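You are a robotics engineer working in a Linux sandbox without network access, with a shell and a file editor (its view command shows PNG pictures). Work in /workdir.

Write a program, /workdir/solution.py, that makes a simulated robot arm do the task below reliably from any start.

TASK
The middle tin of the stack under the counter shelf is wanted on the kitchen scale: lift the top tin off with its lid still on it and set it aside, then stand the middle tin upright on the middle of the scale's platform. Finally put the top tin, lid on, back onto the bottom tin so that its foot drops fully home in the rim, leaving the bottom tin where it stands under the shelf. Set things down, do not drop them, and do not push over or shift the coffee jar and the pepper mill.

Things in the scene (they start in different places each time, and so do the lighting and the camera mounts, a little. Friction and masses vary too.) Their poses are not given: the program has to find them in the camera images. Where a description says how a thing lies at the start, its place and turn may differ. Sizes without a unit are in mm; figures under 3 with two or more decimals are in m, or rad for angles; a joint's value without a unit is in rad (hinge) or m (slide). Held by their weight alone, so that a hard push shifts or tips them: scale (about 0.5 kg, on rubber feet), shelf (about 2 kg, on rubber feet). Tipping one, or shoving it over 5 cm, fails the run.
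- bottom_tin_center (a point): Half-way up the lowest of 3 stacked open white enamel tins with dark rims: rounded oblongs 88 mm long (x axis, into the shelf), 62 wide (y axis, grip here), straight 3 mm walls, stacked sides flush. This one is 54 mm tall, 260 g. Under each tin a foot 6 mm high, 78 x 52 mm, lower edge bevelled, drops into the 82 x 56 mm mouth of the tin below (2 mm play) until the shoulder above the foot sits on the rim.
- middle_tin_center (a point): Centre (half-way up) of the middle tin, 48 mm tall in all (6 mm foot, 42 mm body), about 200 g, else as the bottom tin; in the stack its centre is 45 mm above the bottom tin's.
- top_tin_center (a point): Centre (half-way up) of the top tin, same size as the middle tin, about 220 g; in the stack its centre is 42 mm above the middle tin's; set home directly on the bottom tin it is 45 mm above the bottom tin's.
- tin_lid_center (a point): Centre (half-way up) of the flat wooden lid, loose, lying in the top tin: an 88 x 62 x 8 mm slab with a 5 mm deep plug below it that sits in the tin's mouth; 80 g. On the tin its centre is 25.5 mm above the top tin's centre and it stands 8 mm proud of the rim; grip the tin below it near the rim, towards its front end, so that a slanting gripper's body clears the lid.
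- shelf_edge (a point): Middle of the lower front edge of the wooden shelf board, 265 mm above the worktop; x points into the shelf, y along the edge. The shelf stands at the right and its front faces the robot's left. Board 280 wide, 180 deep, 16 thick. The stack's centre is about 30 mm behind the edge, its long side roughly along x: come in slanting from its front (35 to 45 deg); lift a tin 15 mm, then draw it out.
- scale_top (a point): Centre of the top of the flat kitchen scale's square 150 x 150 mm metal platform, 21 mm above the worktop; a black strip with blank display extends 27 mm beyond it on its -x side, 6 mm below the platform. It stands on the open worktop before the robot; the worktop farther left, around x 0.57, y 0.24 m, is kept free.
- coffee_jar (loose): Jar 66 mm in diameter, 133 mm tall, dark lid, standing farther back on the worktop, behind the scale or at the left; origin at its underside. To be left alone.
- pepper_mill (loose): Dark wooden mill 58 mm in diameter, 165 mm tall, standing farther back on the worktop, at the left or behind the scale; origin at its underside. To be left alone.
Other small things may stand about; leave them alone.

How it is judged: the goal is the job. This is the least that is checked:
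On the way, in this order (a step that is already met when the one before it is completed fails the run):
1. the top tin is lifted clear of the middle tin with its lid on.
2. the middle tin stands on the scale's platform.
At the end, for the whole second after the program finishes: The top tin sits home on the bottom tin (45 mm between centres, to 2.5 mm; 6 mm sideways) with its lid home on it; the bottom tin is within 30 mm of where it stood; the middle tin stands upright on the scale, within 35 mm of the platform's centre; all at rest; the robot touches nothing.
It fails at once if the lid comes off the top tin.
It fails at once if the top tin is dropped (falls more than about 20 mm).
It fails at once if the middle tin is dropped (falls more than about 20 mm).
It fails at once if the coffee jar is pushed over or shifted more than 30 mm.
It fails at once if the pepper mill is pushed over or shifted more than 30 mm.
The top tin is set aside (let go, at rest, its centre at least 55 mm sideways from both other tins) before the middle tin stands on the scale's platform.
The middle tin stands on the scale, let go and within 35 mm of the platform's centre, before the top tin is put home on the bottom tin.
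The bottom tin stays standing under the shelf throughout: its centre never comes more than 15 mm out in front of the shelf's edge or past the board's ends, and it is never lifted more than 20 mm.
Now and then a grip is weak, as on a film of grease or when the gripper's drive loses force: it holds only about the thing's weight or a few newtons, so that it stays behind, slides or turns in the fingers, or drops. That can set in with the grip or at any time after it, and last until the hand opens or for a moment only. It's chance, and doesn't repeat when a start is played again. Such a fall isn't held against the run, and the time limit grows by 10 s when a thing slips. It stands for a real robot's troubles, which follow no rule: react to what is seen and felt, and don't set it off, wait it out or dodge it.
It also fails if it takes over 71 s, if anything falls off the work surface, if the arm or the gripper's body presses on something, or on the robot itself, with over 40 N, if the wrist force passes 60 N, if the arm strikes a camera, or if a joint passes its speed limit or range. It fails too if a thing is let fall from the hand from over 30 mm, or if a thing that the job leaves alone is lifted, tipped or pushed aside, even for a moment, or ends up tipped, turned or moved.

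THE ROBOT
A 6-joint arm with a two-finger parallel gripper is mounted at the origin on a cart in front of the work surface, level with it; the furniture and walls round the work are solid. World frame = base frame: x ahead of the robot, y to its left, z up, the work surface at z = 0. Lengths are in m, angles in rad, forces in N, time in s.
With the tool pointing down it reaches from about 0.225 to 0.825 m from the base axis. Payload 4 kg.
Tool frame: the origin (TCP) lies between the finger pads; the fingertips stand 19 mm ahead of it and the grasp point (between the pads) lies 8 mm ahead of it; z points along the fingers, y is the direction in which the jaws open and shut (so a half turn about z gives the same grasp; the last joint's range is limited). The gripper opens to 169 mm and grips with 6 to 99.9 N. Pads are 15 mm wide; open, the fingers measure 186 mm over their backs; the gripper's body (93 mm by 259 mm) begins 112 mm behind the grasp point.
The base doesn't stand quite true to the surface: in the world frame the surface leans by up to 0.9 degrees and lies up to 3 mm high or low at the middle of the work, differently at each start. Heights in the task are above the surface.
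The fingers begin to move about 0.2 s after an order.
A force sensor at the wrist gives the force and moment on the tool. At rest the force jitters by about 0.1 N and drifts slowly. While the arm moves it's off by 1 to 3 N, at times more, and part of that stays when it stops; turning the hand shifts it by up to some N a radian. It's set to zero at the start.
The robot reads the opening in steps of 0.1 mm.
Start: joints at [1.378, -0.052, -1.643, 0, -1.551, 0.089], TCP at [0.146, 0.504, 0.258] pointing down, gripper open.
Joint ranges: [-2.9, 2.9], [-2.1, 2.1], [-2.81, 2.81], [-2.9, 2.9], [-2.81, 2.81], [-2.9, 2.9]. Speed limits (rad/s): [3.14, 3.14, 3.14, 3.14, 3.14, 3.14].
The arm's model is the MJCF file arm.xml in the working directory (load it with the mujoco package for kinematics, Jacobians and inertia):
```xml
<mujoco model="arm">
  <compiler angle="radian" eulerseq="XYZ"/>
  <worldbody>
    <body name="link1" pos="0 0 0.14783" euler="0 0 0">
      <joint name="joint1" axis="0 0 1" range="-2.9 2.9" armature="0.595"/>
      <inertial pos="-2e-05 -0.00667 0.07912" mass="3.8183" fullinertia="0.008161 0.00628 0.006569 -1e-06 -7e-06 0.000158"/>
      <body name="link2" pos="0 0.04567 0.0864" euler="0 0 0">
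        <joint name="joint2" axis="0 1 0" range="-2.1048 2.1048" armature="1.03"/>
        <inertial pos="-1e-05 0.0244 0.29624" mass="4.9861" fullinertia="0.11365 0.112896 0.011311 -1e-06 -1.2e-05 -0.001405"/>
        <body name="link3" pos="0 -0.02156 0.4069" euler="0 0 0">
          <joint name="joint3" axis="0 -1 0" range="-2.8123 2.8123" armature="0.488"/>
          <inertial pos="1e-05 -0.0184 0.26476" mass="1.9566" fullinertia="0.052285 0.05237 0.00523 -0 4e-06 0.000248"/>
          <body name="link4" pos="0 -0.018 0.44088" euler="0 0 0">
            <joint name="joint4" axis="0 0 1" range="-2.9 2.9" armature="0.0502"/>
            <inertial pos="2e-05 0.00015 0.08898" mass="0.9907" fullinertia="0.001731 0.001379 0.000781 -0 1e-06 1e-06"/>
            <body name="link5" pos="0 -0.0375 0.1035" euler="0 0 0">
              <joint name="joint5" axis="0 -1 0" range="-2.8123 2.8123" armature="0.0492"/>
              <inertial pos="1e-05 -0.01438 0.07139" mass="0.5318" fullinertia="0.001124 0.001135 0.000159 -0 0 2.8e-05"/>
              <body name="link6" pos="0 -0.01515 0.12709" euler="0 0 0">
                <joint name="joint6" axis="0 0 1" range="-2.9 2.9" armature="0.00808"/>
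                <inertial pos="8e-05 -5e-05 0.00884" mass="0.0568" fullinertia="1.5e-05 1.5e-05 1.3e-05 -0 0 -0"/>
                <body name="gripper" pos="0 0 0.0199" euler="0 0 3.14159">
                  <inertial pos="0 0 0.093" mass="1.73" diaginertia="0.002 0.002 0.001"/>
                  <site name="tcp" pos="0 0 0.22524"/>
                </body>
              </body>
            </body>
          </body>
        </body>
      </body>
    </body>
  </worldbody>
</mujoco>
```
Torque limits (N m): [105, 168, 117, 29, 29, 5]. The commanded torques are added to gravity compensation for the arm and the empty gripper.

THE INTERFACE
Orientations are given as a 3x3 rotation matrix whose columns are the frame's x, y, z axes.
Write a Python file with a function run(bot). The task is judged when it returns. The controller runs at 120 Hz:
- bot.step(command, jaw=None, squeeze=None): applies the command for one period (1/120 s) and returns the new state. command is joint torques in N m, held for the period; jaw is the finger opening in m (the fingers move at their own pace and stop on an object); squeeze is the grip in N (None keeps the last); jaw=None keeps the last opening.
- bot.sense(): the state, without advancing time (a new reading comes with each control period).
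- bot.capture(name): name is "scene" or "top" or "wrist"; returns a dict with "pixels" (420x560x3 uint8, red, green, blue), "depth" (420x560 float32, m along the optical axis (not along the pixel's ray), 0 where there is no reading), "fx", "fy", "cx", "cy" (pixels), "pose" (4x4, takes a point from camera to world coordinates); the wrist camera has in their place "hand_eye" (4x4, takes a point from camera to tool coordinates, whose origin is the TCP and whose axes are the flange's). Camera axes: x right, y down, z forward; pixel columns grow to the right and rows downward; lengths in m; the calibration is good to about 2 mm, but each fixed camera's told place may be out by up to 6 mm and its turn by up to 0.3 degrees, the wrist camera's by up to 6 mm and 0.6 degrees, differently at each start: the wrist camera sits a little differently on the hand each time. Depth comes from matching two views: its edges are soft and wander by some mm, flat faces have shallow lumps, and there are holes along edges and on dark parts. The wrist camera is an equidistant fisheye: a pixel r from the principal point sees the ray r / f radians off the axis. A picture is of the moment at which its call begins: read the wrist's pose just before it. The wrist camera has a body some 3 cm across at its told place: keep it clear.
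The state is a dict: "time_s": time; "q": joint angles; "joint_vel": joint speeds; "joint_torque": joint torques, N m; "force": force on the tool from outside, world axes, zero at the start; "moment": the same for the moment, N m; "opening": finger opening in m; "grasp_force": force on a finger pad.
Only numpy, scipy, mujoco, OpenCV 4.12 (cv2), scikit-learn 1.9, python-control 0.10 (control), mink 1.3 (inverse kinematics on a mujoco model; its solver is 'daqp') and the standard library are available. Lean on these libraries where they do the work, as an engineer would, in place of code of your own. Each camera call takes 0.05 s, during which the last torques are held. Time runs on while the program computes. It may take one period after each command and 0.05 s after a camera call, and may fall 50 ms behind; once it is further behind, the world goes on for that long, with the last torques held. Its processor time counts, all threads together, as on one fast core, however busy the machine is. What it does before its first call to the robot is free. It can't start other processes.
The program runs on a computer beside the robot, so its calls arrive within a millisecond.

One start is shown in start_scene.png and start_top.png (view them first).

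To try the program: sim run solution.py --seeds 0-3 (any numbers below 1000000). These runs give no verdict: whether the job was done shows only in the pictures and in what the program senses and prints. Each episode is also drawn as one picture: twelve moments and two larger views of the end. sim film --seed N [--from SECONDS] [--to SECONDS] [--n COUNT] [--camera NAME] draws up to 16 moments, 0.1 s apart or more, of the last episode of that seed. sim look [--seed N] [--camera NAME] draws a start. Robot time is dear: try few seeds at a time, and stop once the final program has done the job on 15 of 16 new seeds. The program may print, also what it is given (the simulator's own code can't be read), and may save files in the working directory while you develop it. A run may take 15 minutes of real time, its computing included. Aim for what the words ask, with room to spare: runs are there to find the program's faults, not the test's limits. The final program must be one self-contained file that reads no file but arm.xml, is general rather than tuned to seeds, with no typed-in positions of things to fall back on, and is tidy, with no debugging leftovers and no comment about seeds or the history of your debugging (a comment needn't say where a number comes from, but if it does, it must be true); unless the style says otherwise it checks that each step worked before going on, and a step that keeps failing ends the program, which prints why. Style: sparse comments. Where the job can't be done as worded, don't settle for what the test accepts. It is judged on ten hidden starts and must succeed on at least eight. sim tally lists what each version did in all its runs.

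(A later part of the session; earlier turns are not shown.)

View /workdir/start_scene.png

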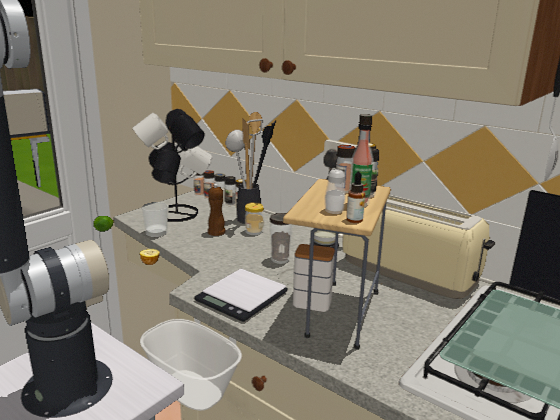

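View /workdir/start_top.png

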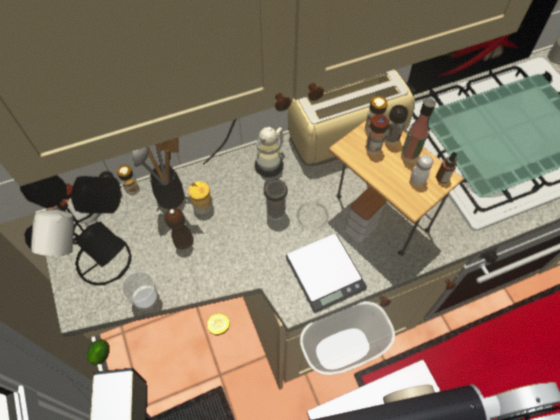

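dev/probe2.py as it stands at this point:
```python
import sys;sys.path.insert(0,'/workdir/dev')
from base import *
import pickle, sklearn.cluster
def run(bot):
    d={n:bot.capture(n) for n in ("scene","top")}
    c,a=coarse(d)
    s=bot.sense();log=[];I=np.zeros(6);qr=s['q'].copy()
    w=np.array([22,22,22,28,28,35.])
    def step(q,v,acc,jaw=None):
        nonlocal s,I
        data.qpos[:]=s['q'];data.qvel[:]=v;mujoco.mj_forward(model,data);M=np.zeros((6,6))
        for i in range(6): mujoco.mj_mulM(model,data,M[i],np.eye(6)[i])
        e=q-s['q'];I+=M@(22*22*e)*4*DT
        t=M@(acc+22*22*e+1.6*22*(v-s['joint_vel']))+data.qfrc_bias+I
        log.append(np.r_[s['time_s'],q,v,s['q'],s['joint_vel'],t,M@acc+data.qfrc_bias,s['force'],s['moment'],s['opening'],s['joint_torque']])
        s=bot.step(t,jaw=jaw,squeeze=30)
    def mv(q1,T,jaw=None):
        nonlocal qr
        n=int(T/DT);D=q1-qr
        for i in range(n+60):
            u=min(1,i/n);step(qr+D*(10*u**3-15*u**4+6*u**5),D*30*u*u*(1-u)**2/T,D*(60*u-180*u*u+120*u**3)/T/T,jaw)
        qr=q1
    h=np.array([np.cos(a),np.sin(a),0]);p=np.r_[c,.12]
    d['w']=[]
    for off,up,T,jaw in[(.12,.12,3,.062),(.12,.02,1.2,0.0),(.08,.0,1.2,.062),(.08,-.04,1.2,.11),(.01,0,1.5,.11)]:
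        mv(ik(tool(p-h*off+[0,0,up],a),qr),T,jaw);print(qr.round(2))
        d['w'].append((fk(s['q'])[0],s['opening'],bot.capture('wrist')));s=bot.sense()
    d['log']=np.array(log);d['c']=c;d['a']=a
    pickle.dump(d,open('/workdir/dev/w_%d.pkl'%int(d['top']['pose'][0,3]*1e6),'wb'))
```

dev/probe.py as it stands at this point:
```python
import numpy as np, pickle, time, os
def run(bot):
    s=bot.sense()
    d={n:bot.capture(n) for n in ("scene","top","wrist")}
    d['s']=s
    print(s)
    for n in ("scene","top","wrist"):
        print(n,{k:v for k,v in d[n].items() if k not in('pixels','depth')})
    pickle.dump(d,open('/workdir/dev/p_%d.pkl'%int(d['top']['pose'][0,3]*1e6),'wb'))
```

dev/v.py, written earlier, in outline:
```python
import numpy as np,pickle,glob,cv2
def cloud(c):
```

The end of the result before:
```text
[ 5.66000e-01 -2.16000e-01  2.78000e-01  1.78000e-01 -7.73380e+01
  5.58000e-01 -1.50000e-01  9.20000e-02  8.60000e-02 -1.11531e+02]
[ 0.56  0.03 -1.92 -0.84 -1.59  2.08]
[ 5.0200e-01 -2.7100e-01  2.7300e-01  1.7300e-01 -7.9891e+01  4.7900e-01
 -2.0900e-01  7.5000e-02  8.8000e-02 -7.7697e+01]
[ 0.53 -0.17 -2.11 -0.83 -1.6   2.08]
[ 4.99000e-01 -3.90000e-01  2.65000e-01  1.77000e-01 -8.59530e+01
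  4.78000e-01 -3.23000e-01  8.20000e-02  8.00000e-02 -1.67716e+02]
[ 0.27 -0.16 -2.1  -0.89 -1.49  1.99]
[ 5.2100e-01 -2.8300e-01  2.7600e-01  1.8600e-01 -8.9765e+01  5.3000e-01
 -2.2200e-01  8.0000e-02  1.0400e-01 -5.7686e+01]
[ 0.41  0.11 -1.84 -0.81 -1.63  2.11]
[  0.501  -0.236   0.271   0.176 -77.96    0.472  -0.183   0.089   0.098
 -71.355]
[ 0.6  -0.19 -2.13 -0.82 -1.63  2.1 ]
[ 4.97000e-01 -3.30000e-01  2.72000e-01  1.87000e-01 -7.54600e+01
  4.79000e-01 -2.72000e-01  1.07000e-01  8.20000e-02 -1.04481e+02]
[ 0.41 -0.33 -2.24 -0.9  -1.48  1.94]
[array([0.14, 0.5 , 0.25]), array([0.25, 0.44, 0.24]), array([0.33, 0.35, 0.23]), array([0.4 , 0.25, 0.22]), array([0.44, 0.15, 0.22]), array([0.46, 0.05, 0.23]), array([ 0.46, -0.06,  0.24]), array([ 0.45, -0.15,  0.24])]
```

```bash
cd /workdir; sim run dev/probe2.py --seeds 0-2; ls pics dev; cat > dev/v2.py <<'E'
import numpy as np,pickle,glob,cv2
import matplotlib.pyplot as plt
fs=sorted(glob.glob('dev/w_*'))
d=pickle.load(open(fs[1],'rb'))
W=[w[2] for w in d['w']]
a=[w['pixels'][:330,:,::-1] for w in W];b=[cv2.applyColorMap((w['depth'][:330]*2000%256).astype(np.uint8),cv2.COLORMAP_JET) for w in W]
cv2.imwrite('dev/d.png',np.vstack([np.hstack(a[:3]),np.hstack(b[:3]),np.hstack(a[2:]),np.hstack(b[2:])]))
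L=d['log'];t=L[:,0]
f,ax=plt.subplots(7,3,figsize=(20,16))
for j in range(6):
    ax[j,0].plot(t,1e3*(L[:,1+j]-L[:,13+j]));ax[j,1].plot(t,L[:,25+j]-L[:,31+j]);ax[j,2].plot(L[:,19+j],L[:,25+j]-L[:,31+j],'.')
ax[6,0].plot(t,L[:,37:40]);ax[6,1].plot(t,L[:,40:43]);ax[6,2].plot(t,L[:,43])
plt.tight_layout();plt.savefig('dev/l.png',dpi=80)
E
python dev/v2.py
```

View /workdir/dev/d.png

View /workdir/dev/l.png

```text
seed 0: ran (12.3 s, 0.05 s of it while the program computed)
  peaks (forces smoothed over 0.04 s; joint_speed as a share of its limit): {'wrist_N': 1.51, 'joint_speed': 0.42}
  printed:
    [ 5.2000e-01 -2.8400e-01  2.7800e-01  1.8500e-01 -8.7687e+01  5.2400e-01
     -2.2400e-01  8.2000e-02  9.9000e-02 -7.4415e+01]
    [ 0.42  0.06 -1.9  -0.82 -1.62  2.1 ]
    [ 0.42  0.16 -1.98 -0.82 -1.49  2.24]
    [ 0.35  0.16 -2.03 -0.86 -1.41  2.24]
    [ 0.35  0.22 -2.05 -0.88 -1.36  2.3 ]
    [ 0.22  0.13 -2.07 -0.93 -1.32  2.17]
seed 1: ran (12.3 s, 0.05 s of it while the program computed)
  peaks (forces smoothed over 0.04 s; joint_speed as a share of its limit): {'wrist_N': 1.76, 'joint_speed': 0.39}
  printed:
    [ 4.97000e-01 -3.29000e-01  2.69000e-01  1.87000e-01 -7.60110e+01
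      4.78000e-01 -2.69000e-01  1.00000e-01  7.70000e-02 -1.01114e+02]
    [ 0.42 -0.31 -2.23 -0.89 -1.49  1.95]
    [ 0.42 -0.2  -2.34 -0.92 -1.35  2.13]
    [ 0.31 -0.17 -2.36 -0.98 -1.25  2.12]
    [ 0.31 -0.1  -2.39 -1.01 -1.19  2.2 ]
    [ 0.13 -0.16 -2.35 -1.05 -1.12  2.04]
seed 2: ran (12.25 s)
  peaks (forces smoothed over 0.04 s; joint_speed as a share of its limit): {'wrist_N': 1.51, 'joint_speed': 0.42}
  printed:
    [ 5.68000e-01 -2.15000e-01  2.80000e-01  1.78000e-01 -7.68480e+01
      5.42000e-01 -1.56000e-01  1.00000e-01  8.40000e-02 -1.72643e+02]
    [ 0.57 -0.02 -1.97 -0.84 -1.59  2.08]
    [ 0.57  0.09 -2.06 -0.84 -1.45  2.23]
    [ 0.49  0.09 -2.1  -0.89 -1.38  2.22]
    [ 0.49  0.15 -2.13 -0.9  -1.32  2.28]
    [ 0.35  0.07 -2.13 -0.96 -1.28  2.15]
seed 0 drawn, picture: /workdir/pics/film_9_0.png
seed 1 drawn, picture: /workdir/pics/film_9_1.png
seed 2 drawn, picture: /workdir/pics/film_9_2.png
3 run
dev:
base.py
d.png
o.png
p_-2434.pkl
p_-3341.pkl
p_-8210.pkl
p_15371.pkl
p_28472.pkl
p_31025.pkl
probe.py
probe2.py
s.png
v.py
w_-2434.pkl
w_15371.pkl
w_31025.pkl

pics:
film_9_0.png
film_9_1.png
film_9_2.png
```

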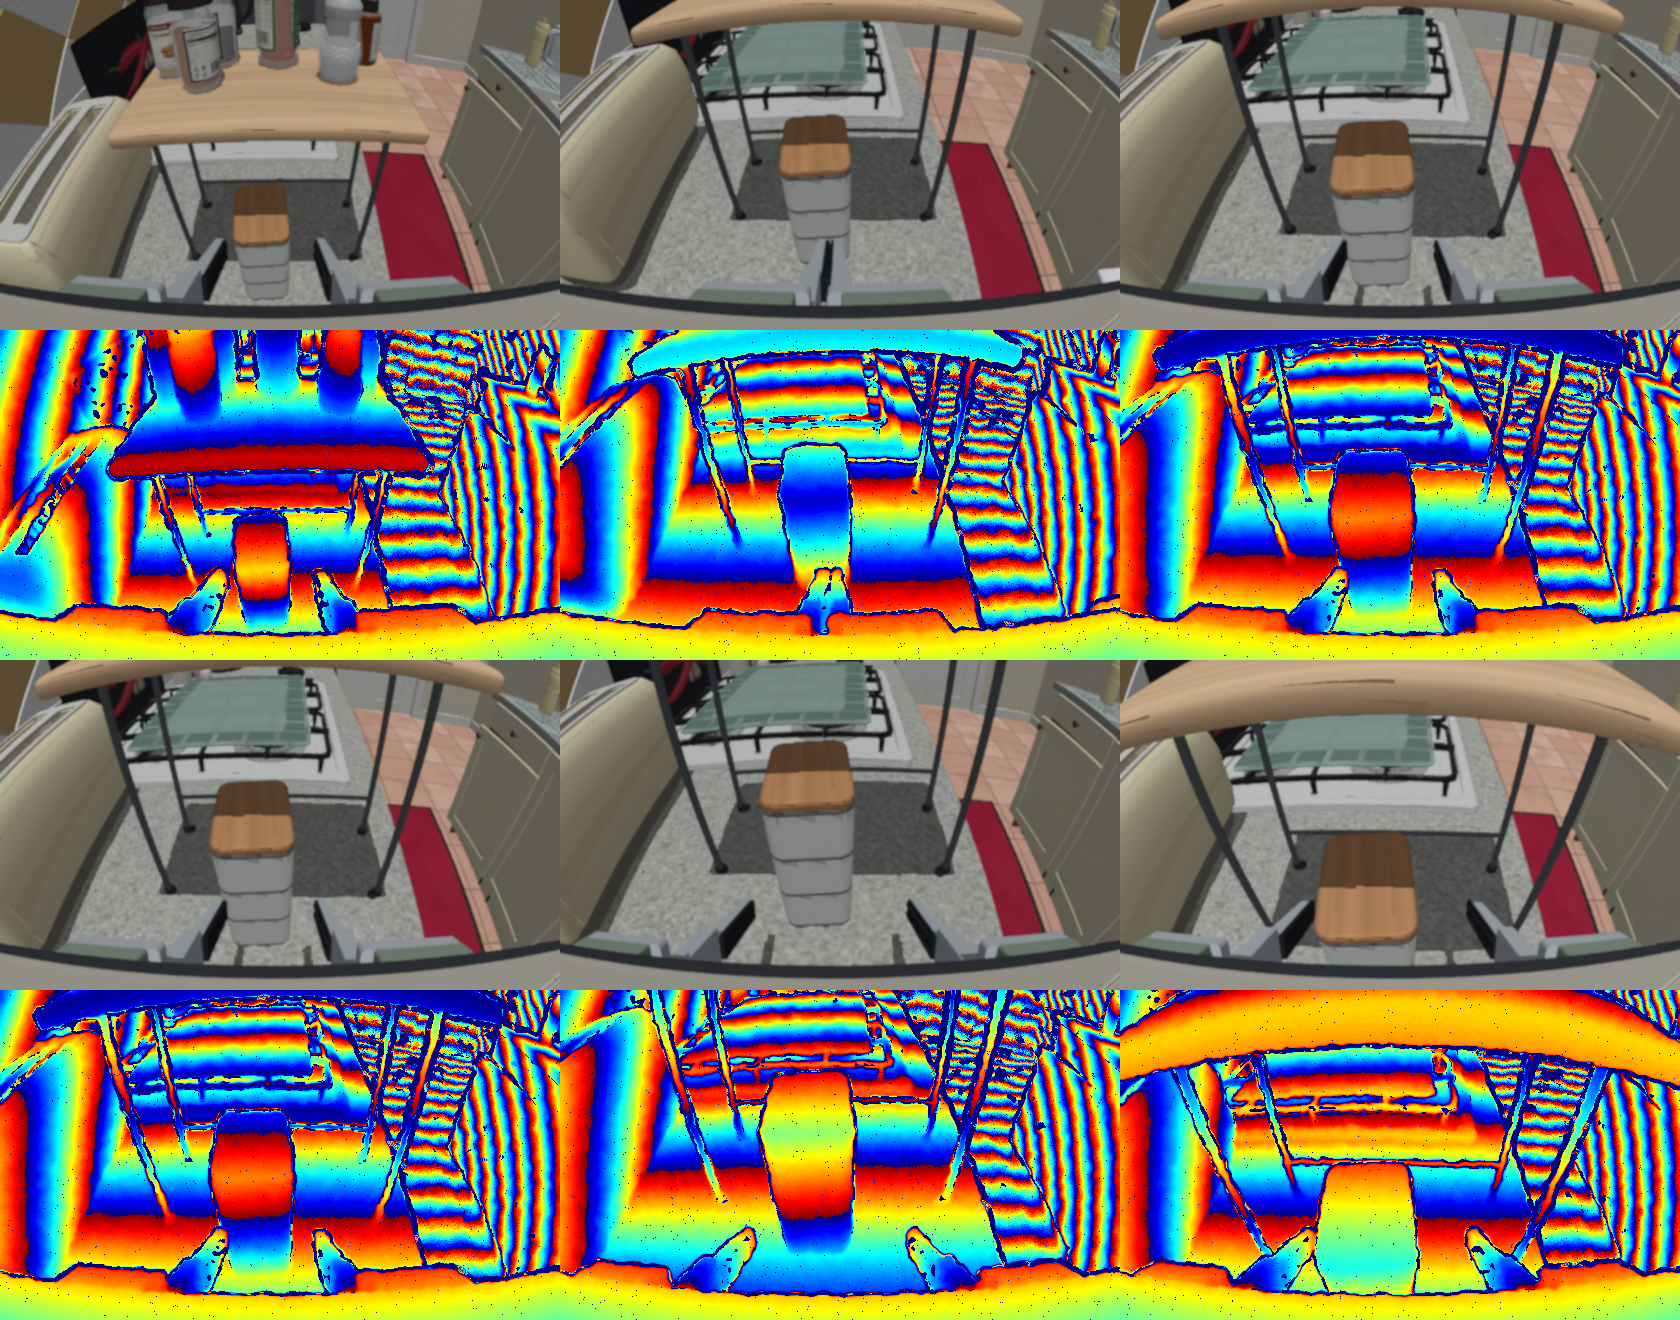

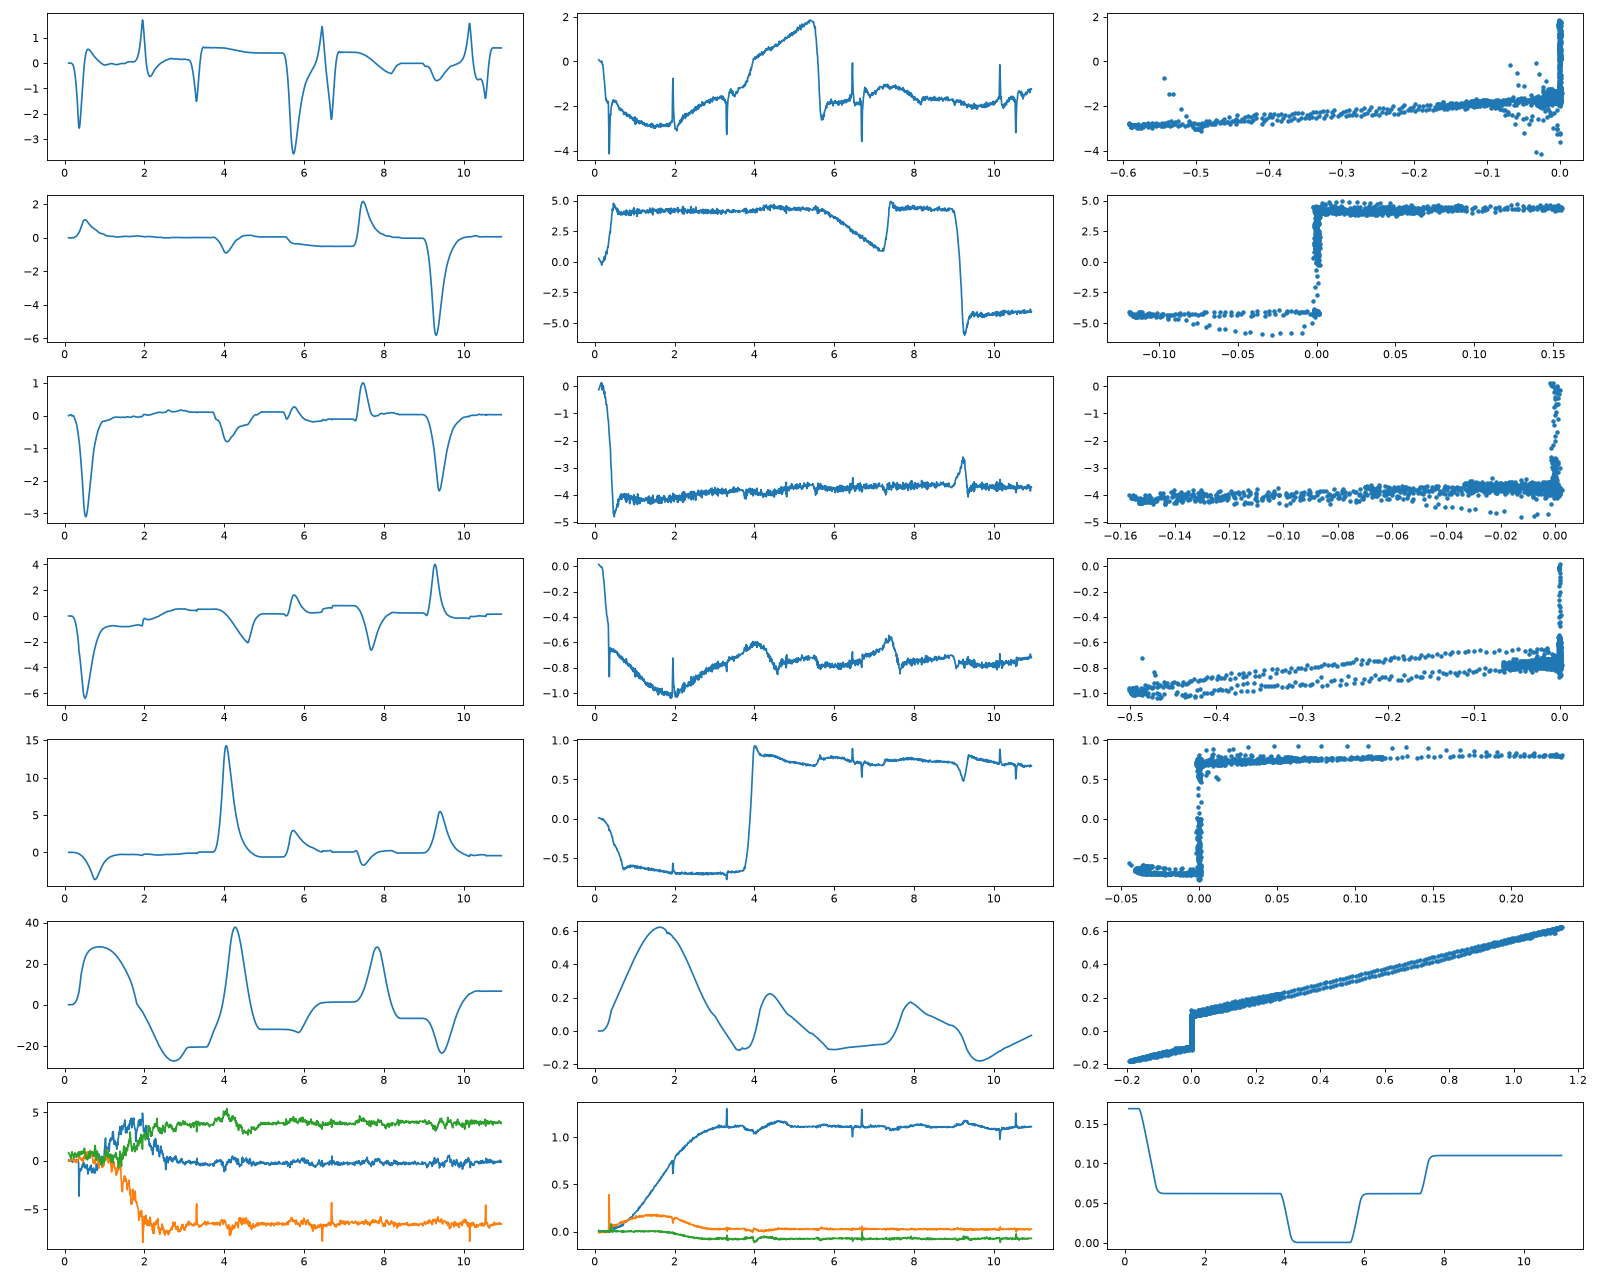

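```bash
cd /workdir; cat > dev/v3.py <<'E'
import numpy as np,pickle,glob,cv2
import matplotlib.pyplot as plt
def wc(c):
    v,u=np.mgrid[:420,:560];x=(u-c['cx'])/c['fx'];y=(v-c['cy'])/c['fy'];r=np.hypot(x,y);k=np.tan(r)/r;d=c['depth']
    P=np.stack([x*k*d,y*k*d,d],-1);H=c['hand_eye'];return P@H[:3,:3].T+H[:3,3]
fs=sorted(glob.glob('dev/w_*'))
f,ax=plt.subplots(3,5,figsize=(25,15));crops=[]
for i,fn in enumerate(fs):
    d=pickle.load(open(fn,'rb'));a=d['a'];R=np.array([[np.cos(a),-np.sin(a),0],[np.sin(a),np.cos(a),0],[0,0,1]])
    for k in(0,2,3,4):
        T,o,c=d['w'][k];Pt=wc(c)[c['depth']>0];P=(Pt@T[:3,:3].T+T[:3,3]-np.r_[d['c'],0])@R*1e3
        m=(abs(P[:,0])<80)&(abs(P[:,1])<12)&(P[:,2]<170);ax[i,0].plot(P[m,0],P[m,2],'.',ms=1)
        m=(abs(P[:,0])<60)&(abs(P[:,1])<45)&(P[:,2]<170)&(P[:,2]>60);ax[i,1].plot(P[m,0],P[m,1],'.',ms=1)
        m=(abs(P[:,0])<200)&(abs(P[:,1])<200)&(P[:,2]<290)&(P[:,2]>60)
        if k in(0,2):ax[i,2].plot(P[m,0],P[m,1],'.',ms=1)
        if k in(2,3):
            Q=Pt*1e3;m=(Q[:,2]<30)&(abs(Q[:,0])<60)&(abs(Q[:,1])<140)
            ax[i,3].plot(Q[m,1],Q[m,2],'.',ms=1);ax[i,4].plot(Q[m,0],Q[m,2],'.',ms=1)
    crops.append(cv2.resize(d['w'][2][2]['pixels'][200:320,130:410,::-1],None,fx=5,fy=5,interpolation=cv2.INTER_CUBIC))
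for a in ax.flat:a.set_aspect('equal');a.grid()
plt.tight_layout();plt.savefig('dev/l.png',dpi=80);cv2.imwrite('dev/d.png',np.vstack(crops))
E
python dev/v3.py
```

View /workdir/dev/l.png

View /workdir/dev/d.png

View /workdir/pics/film_9_1.png

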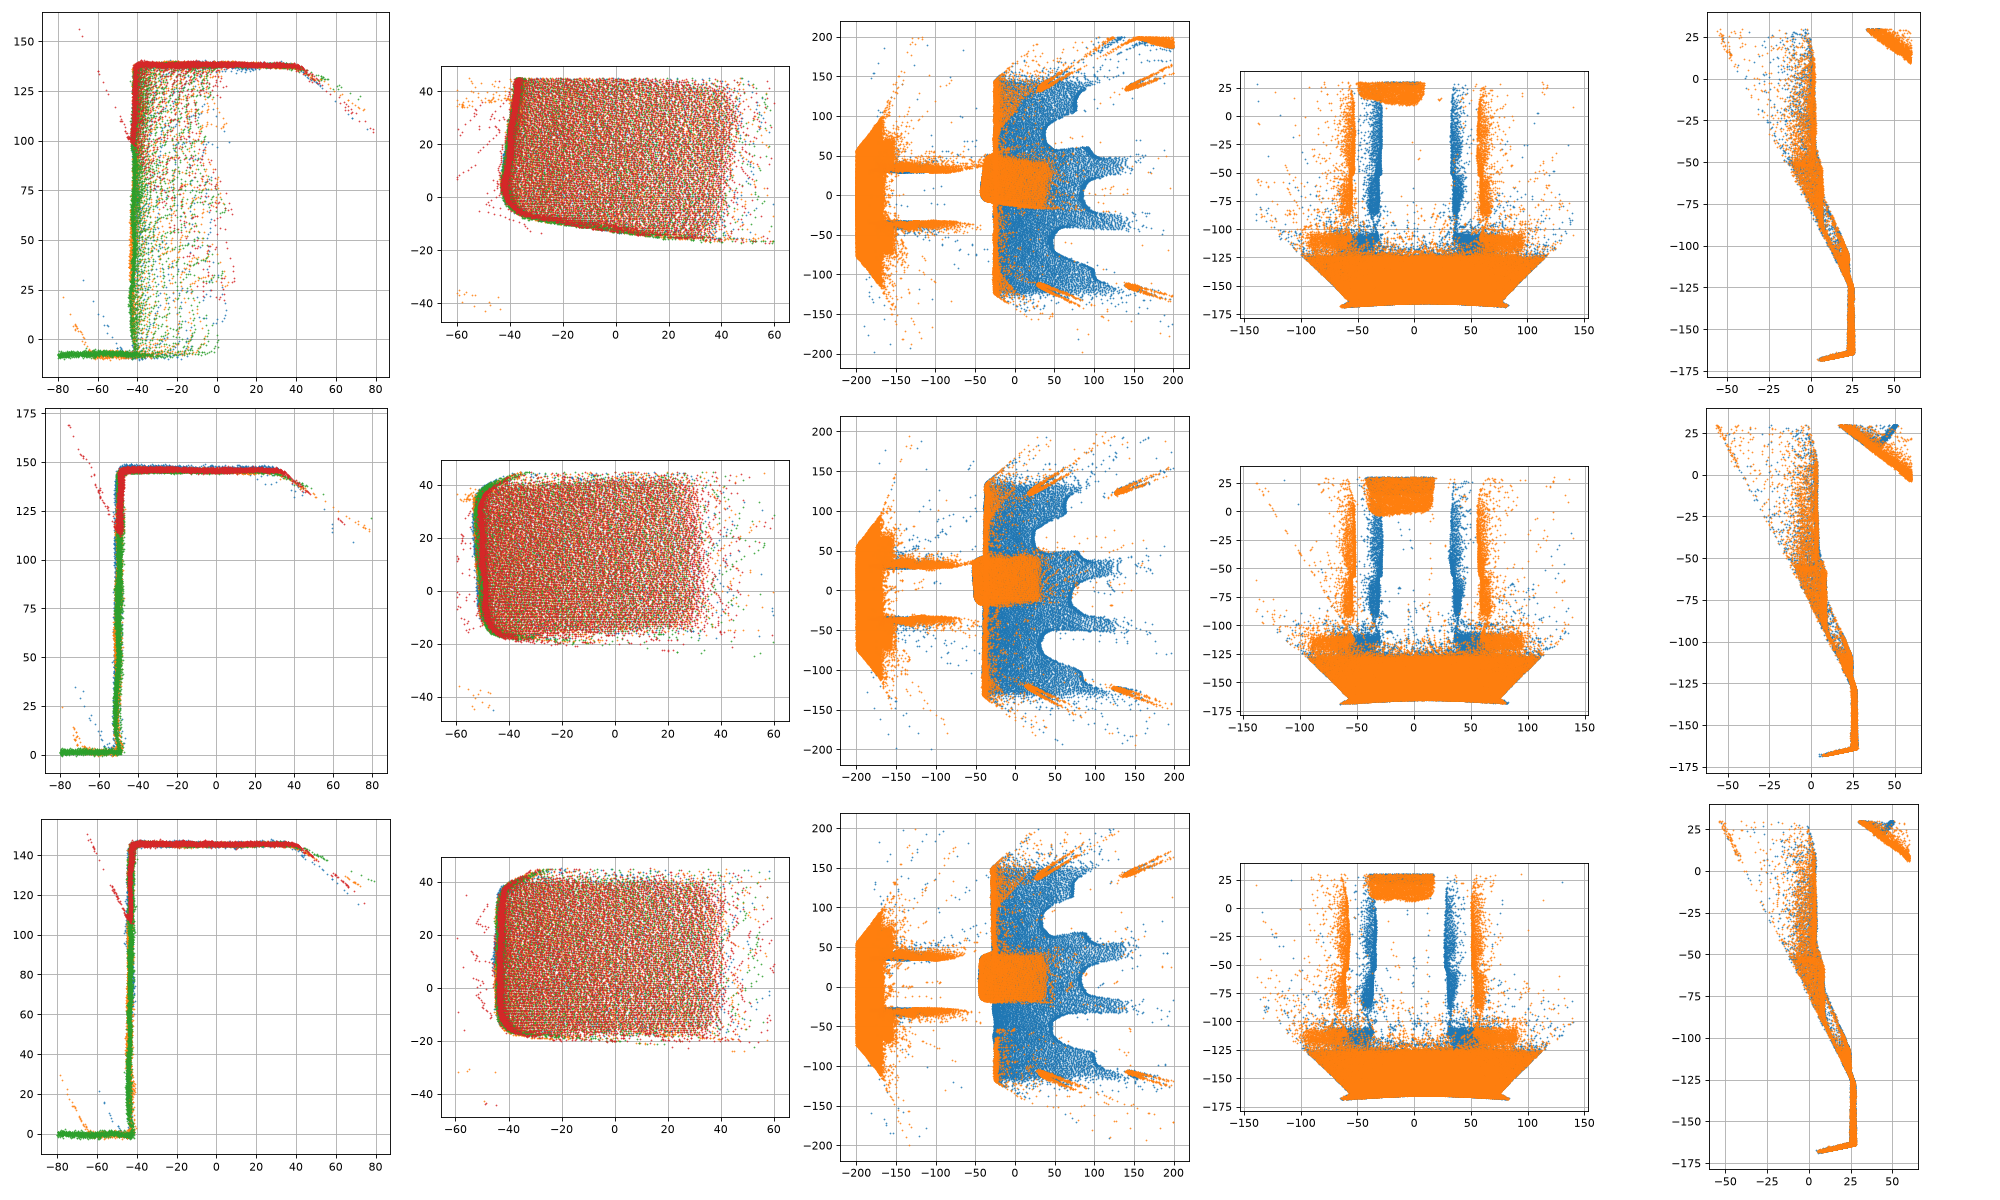

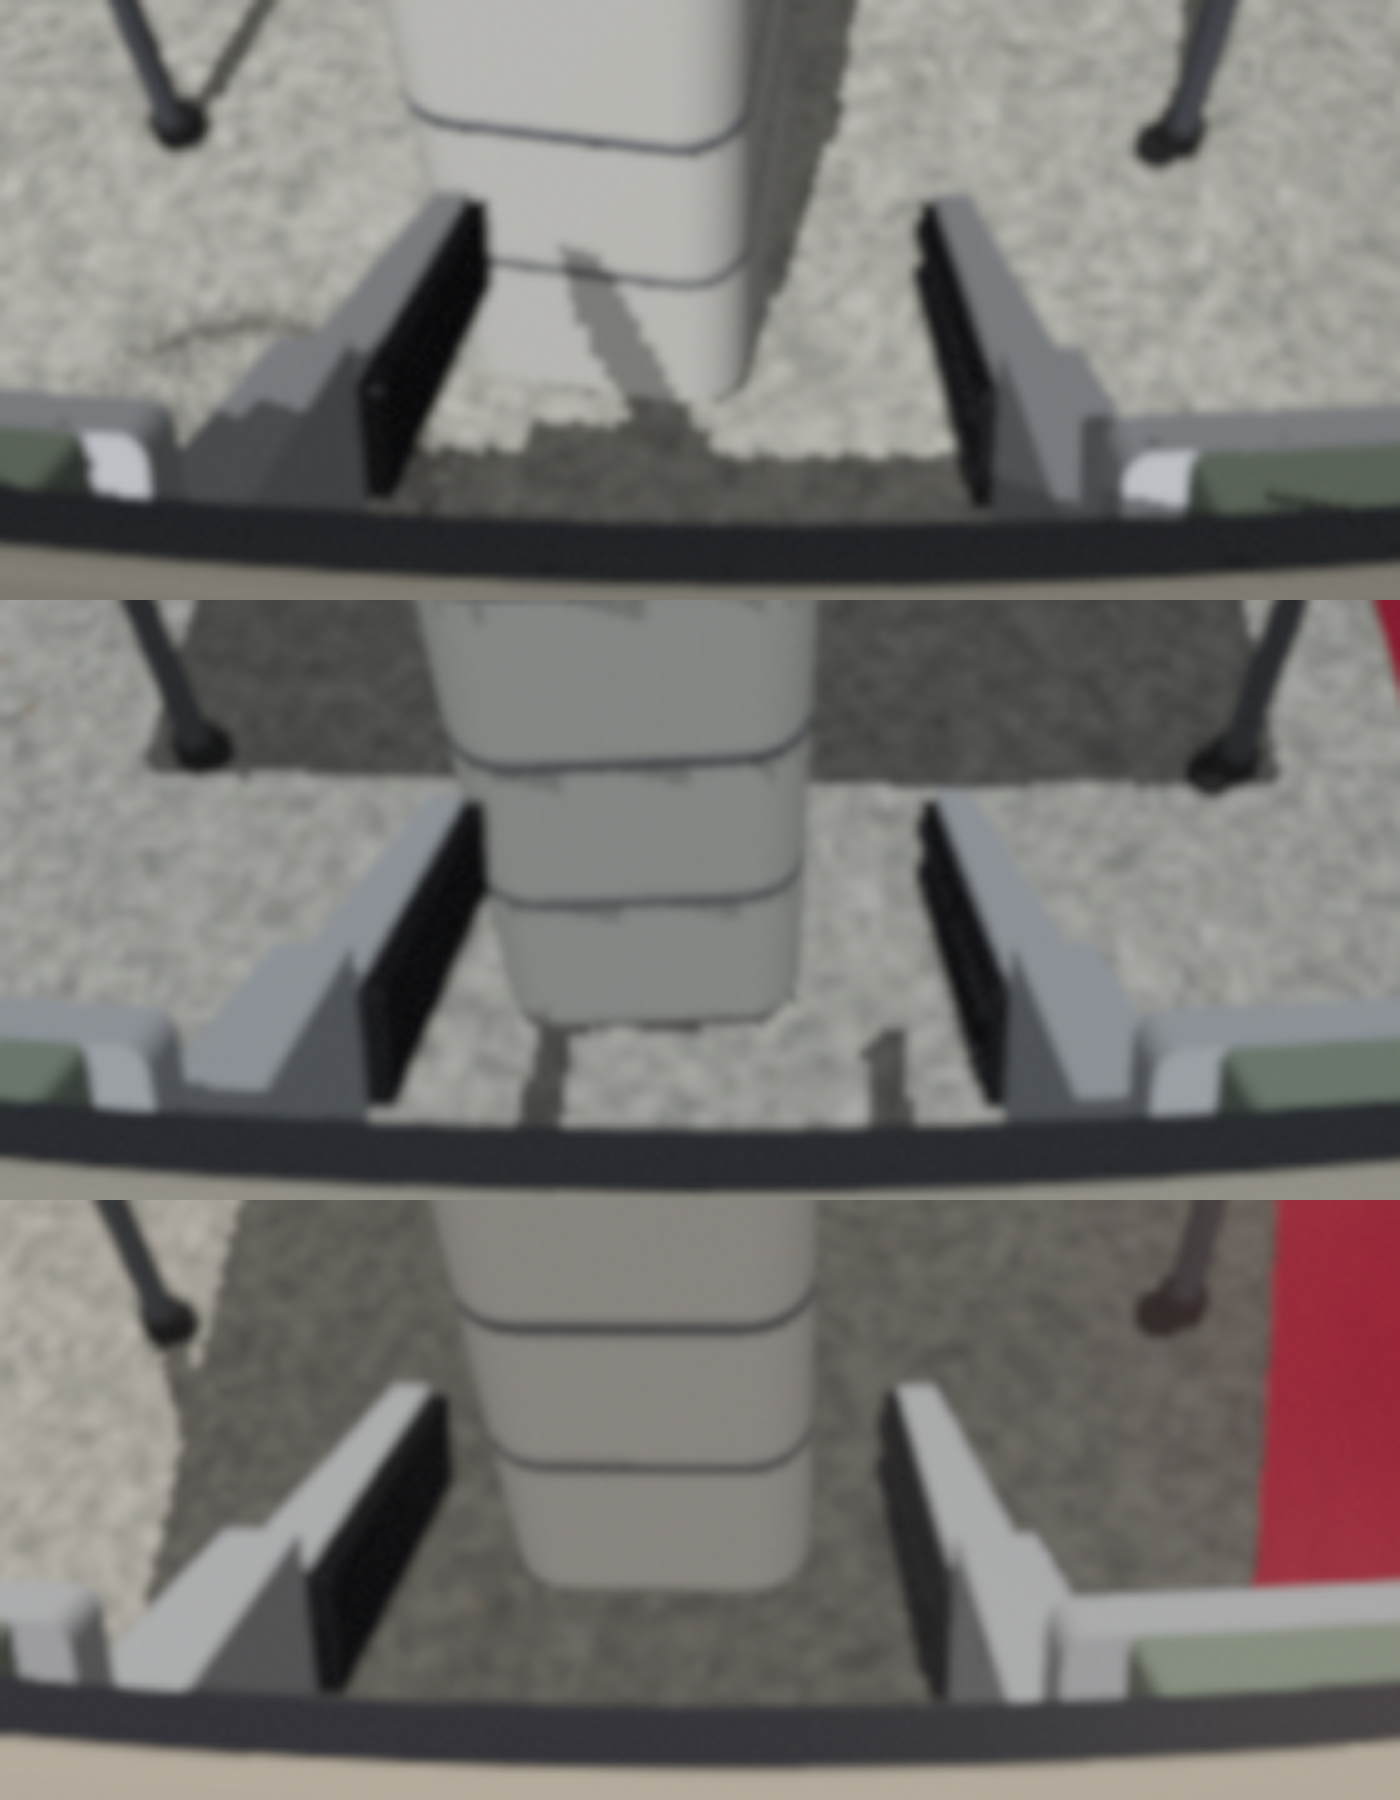

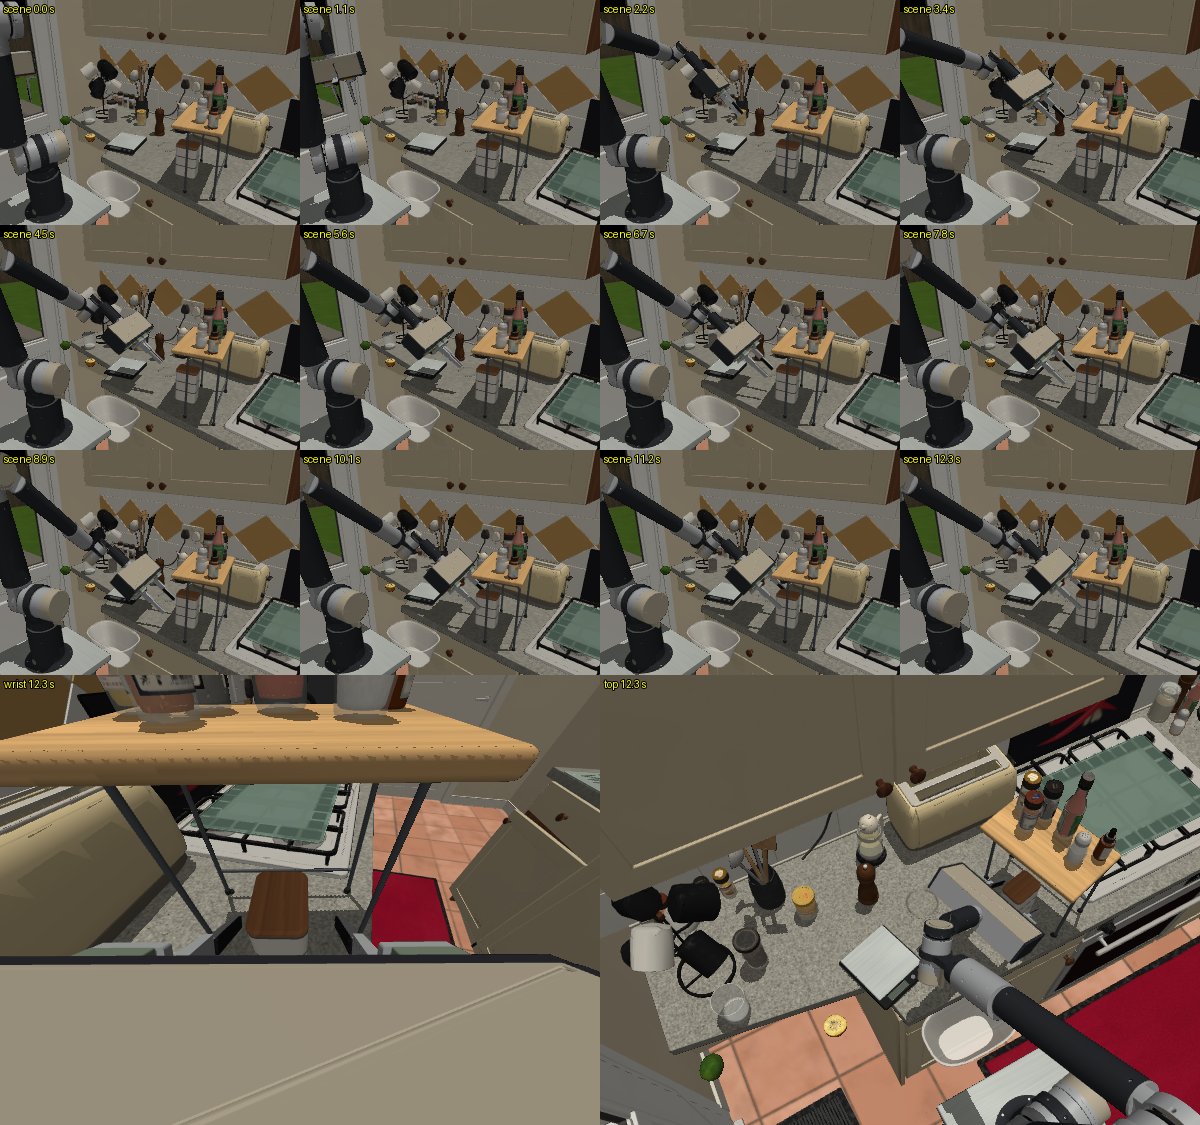

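```bash
cd /workdir; cat > dev/probe.py <<'E'
import numpy as np, pickle
def run(bot):
    d={n:bot.capture(n) for n in ("scene","top")}
    for i in range(85): s=bot.step(np.zeros(6),jaw=.092)
    d['s']=s;d['wrist']=bot.capture('wrist');d['wrist2']=bot.capture('wrist')
    pickle.dump(d,open('/workdir/dev/c_%d.pkl'%int(d['top']['pose'][0,3]*1e6),'wb'))
E
sim run dev/probe.py --seeds 6-17 | tail -1
cat > dev/v4.py <<'E'
import numpy as np,pickle,glob,cv2,sys
sys.path.insert(0,'dev')
from v import *
def wc(c):
    v,u=np.mgrid[:420,:560];x=(u-c['cx'])/c['fx'];y=(v-c['cy'])/c['fy'];r=np.hypot(x,y);k=np.tan(r)/r;d=c['depth']
    P=np.stack([x*k*d,y*k*d,d],-1);H=c['hand_eye'];return P@H[:3,:3].T+H[:3,3]
np.set_printoptions(suppress=True,precision=2,linewidth=150)
A=[];ims=[]
for f in sorted(glob.glob('dev/c_*')):
    d=pickle.load(open(f,'rb'))
    for n in('wrist','wrist2'):
        Q=wc(d[n])[d[n]['depth']>0]*1e3;x,y,z=Q.T
        F=(z>-40)&(z<10)&(abs(x)<20)&(abs(abs(y)-51)<15)
        B=(z>-155)&(z<-135)&(abs(y)<40);K=(z<-150)&(x<18)&(x>10)&(abs(y)<30)
        xb=np.median(x[B]);K=(z<-150)&(x<xb-6)&(x>xb-14)&(abs(y)<30)
        A.append([(np.median(y[F&(y>0)])+np.median(y[F&(y<0)]))/2,np.median(x[F]),np.percentile(x[F],80),xb,np.median(z[K]),np.degrees(np.polyfit(y[B],x[B],1)[0]),np.degrees(np.polyfit(z[B],x[B],1)[0])]);print(np.array(A[-1]))
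    P=np.concatenate([cloud(d[n])[d[n]['depth']>0] for n in('scene','top')]);C=np.concatenate([d[n]['pixels'][d[n]['depth']>0] for n in('scene','top')])
    ims.append(ortho(P,C))
print(np.mean(A,0),np.std(A,0))
cv2.imwrite('dev/o.png',np.vstack([np.hstack(ims[i:i+3]) for i in(0,3,6,9)])[...,::-1])
for f in sorted(glob.glob('dev/w_*')):
    L=pickle.load(open(f,'rb'))['log'];o=[]
    for j in range(6):
        v=L[:,19+j];m=abs(v)>.02;o.append(np.linalg.lstsq(np.c_[np.sign(v[m]),v[m]],(L[:,25+j]-L[:,31+j])[m])[0])
    print(np.array(o).T)
m=(P[:,2]>.4)&(P[:,0]>.55)&(P[:,0]<.8)&(abs(P[:,1]-.1)<.2);print(np.percentile(P[m],[.1,1,5,50],axis=0))
E
python dev/v4.py
```

View /workdir/dev/o.png

```text
12 run
[   2.95    0.13    1.27   24.03 -165.73   -0.13   -0.15]
[   2.65    0.3     1.36   24.02 -165.55   -0.1    -0.09]
[   0.2     5.47    7.56   30.49 -164.71   -0.19    0.02]
[  -0.14    6.32    7.76   30.5  -164.69   -0.22   -0.1 ]
[   1.83    2.43    3.84   25.99 -165.58   -0.18    0.08]
[   1.98    2.28    3.67   26.   -165.52   -0.19    0.05]
[  -0.86    2.66    4.33   26.95 -165.18   -0.38   -0.24]
[  -1.19    2.87    4.22   26.97 -165.21   -0.36   -0.3 ]
[  -0.09    0.82    1.99   25.28 -165.5    -0.16   -0.15]
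[  -0.15    0.69    1.99   25.26 -165.43   -0.17   -0.06]
[  -4.61    4.43    5.9    29.74 -164.74   -0.11   -0.58]
[  -4.56    4.45    5.82   29.75 -164.75   -0.14   -0.62]
[   2.96    3.56    4.68   28.05 -164.91    0.06   -0.02]
[   2.79    3.52    4.94   28.07 -164.93    0.12    0.11]
[  -3.03    1.33    2.63   25.23 -165.5     0.09   -0.11]
[  -3.36    1.6     2.68   25.23 -165.48    0.13   -0.08]
[   3.24    4.59    5.96   28.07 -165.06   -0.02    0.2 ]
[   3.19    4.75    5.98   28.08 -165.08   -0.03    0.28]
[   3.91    4.78    6.29   27.97 -165.11   -0.12    0.4 ]
[   4.05    4.67    6.23   28.01 -165.08   -0.14    0.39]
[  -0.77    3.51    4.77   28.36 -164.79    0.27   -0.4 ]
[  -0.35    3.12    4.78   28.36 -164.8     0.26   -0.48]
[   0.37    7.59    9.2    31.85 -164.46   -0.42   -0.17]
[   0.31    7.17    9.22   31.83 -164.5    -0.36   -0.15]
[   0.47    3.46    4.88   27.67 -165.1    -0.1    -0.09] [2.52 2.02 2.2  2.22 0.37 0.18 0.26]
[[1.71 4.11 3.71 0.74 0.67 0.09]
 [1.96 0.69 2.79 0.46 0.81 0.46]]
[[1.71 4.13 3.68 0.75 0.68 0.09]
 [1.99 1.99 3.18 0.45 0.75 0.46]]
[[1.7  3.36 3.79 0.76 0.66 0.09]
 [2.01 1.65 2.1  0.45 0.69 0.46]]
[[ 0.6  -0.1   0.49]
 [ 0.61 -0.09  0.52]
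 [ 0.62 -0.07  0.54]
 [ 0.63  0.14  0.65]]
```

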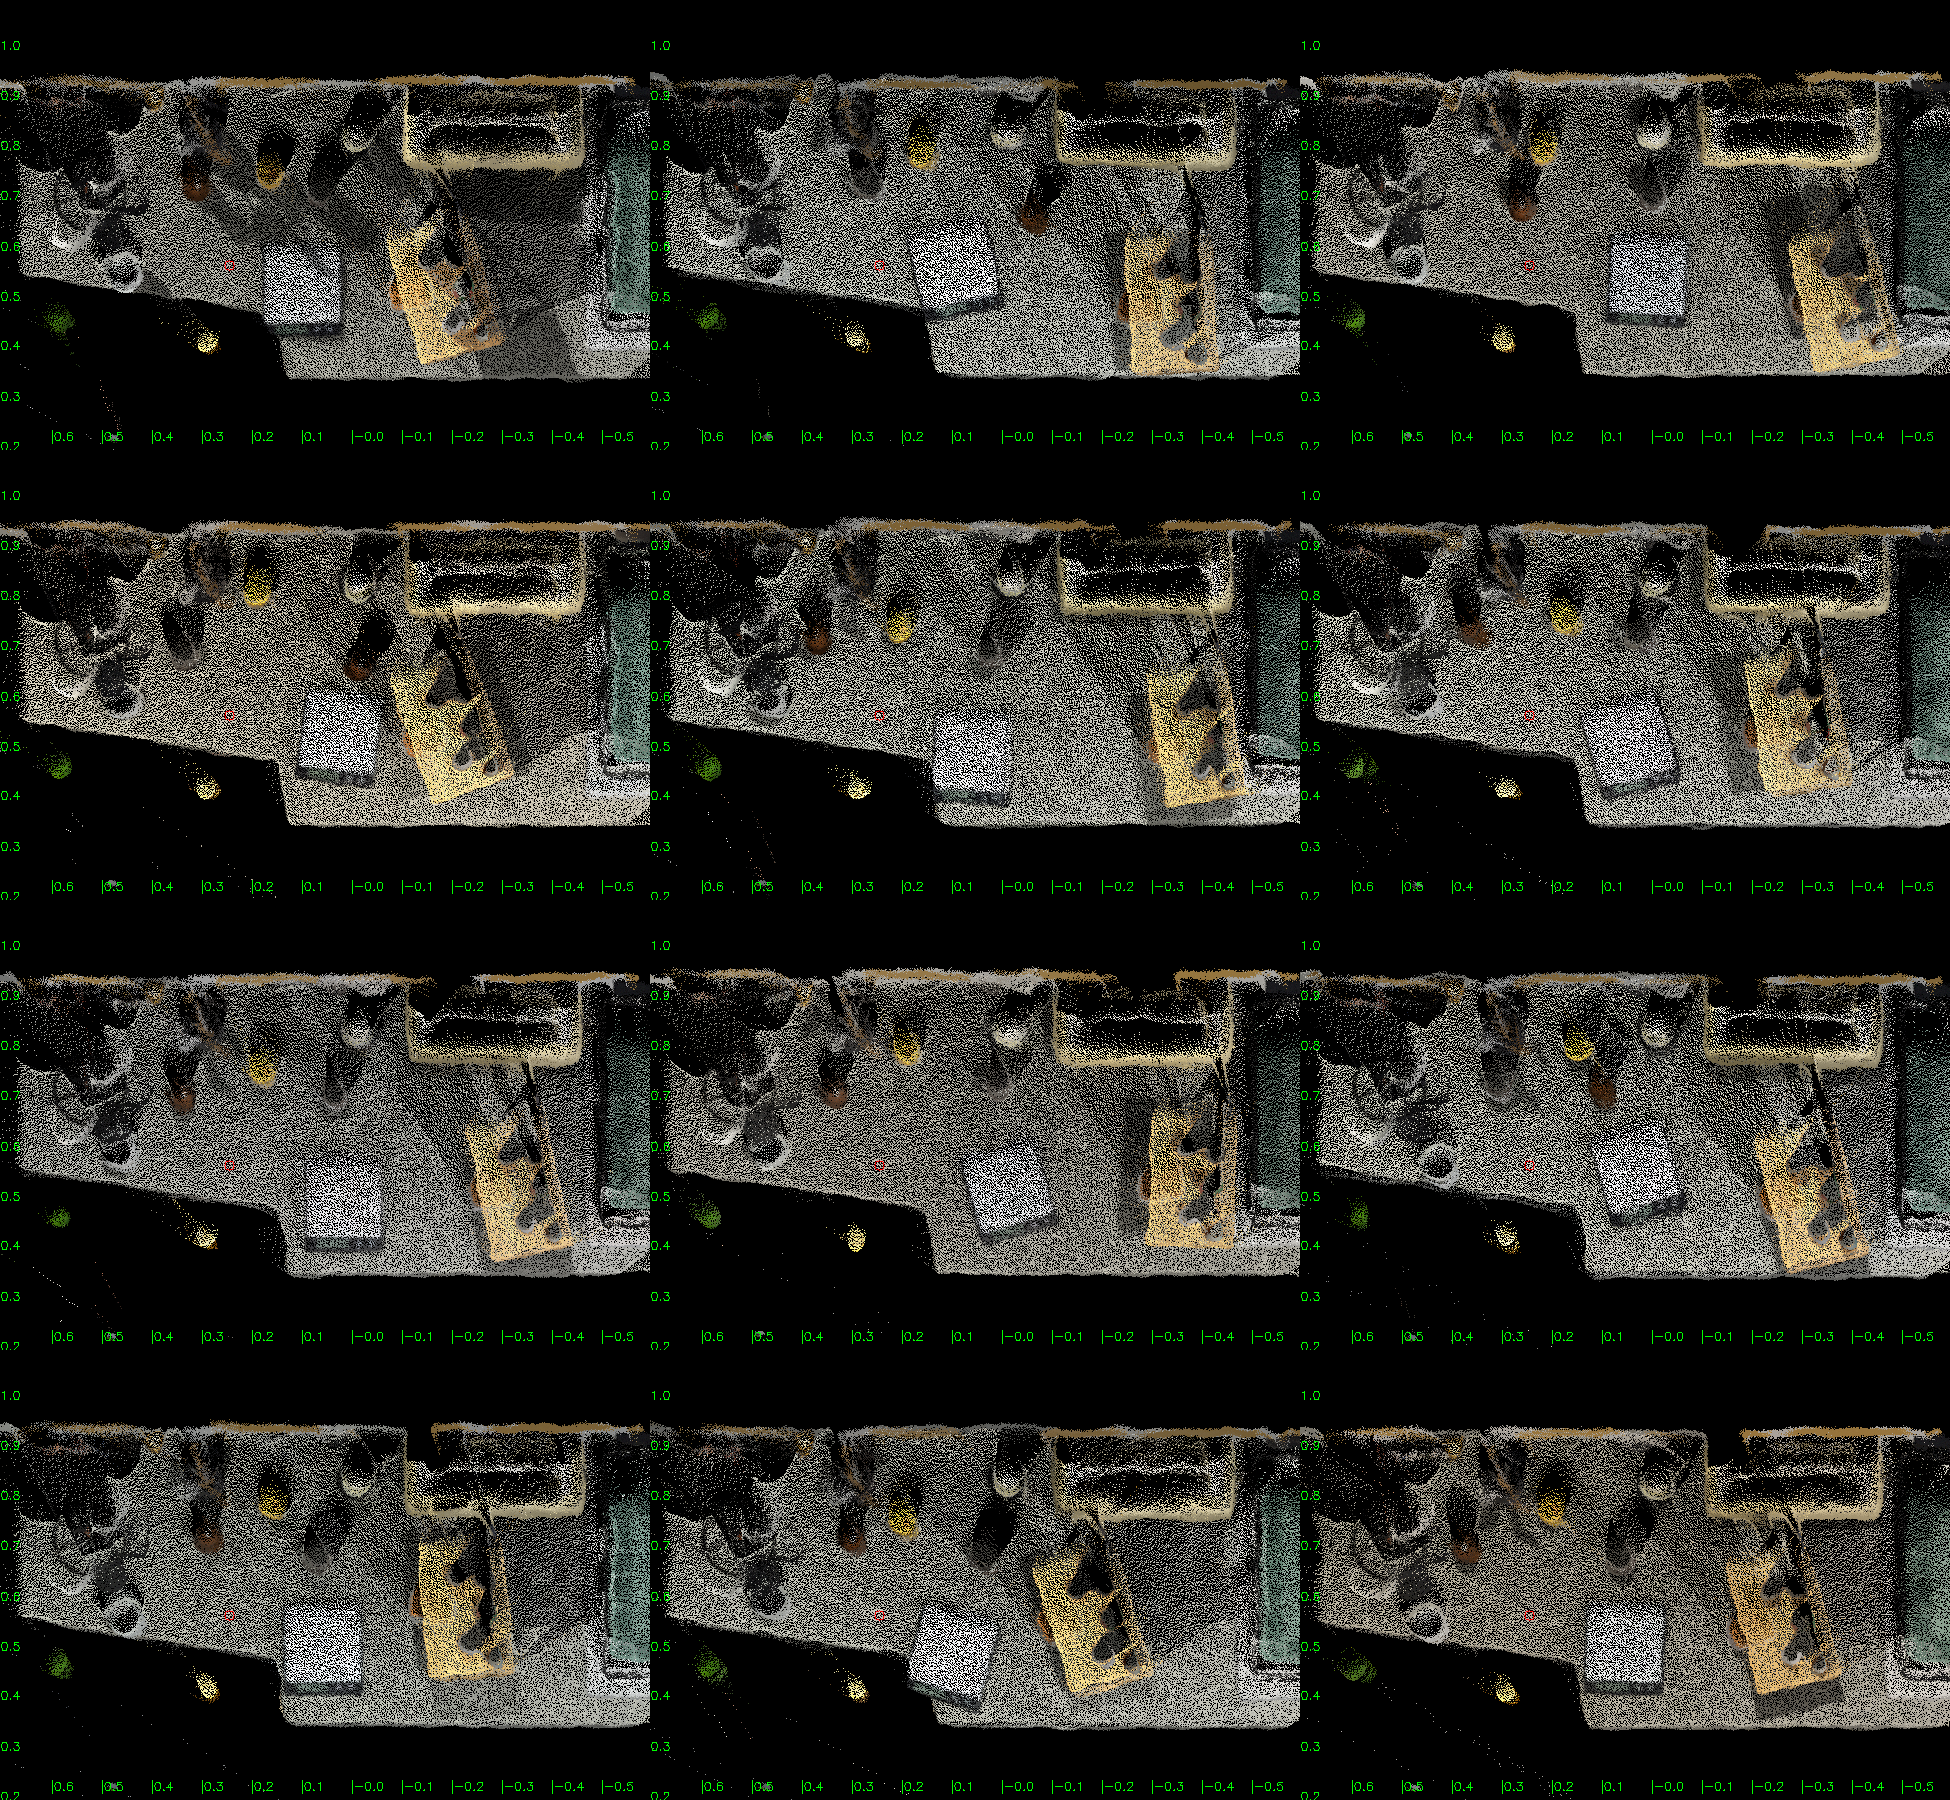

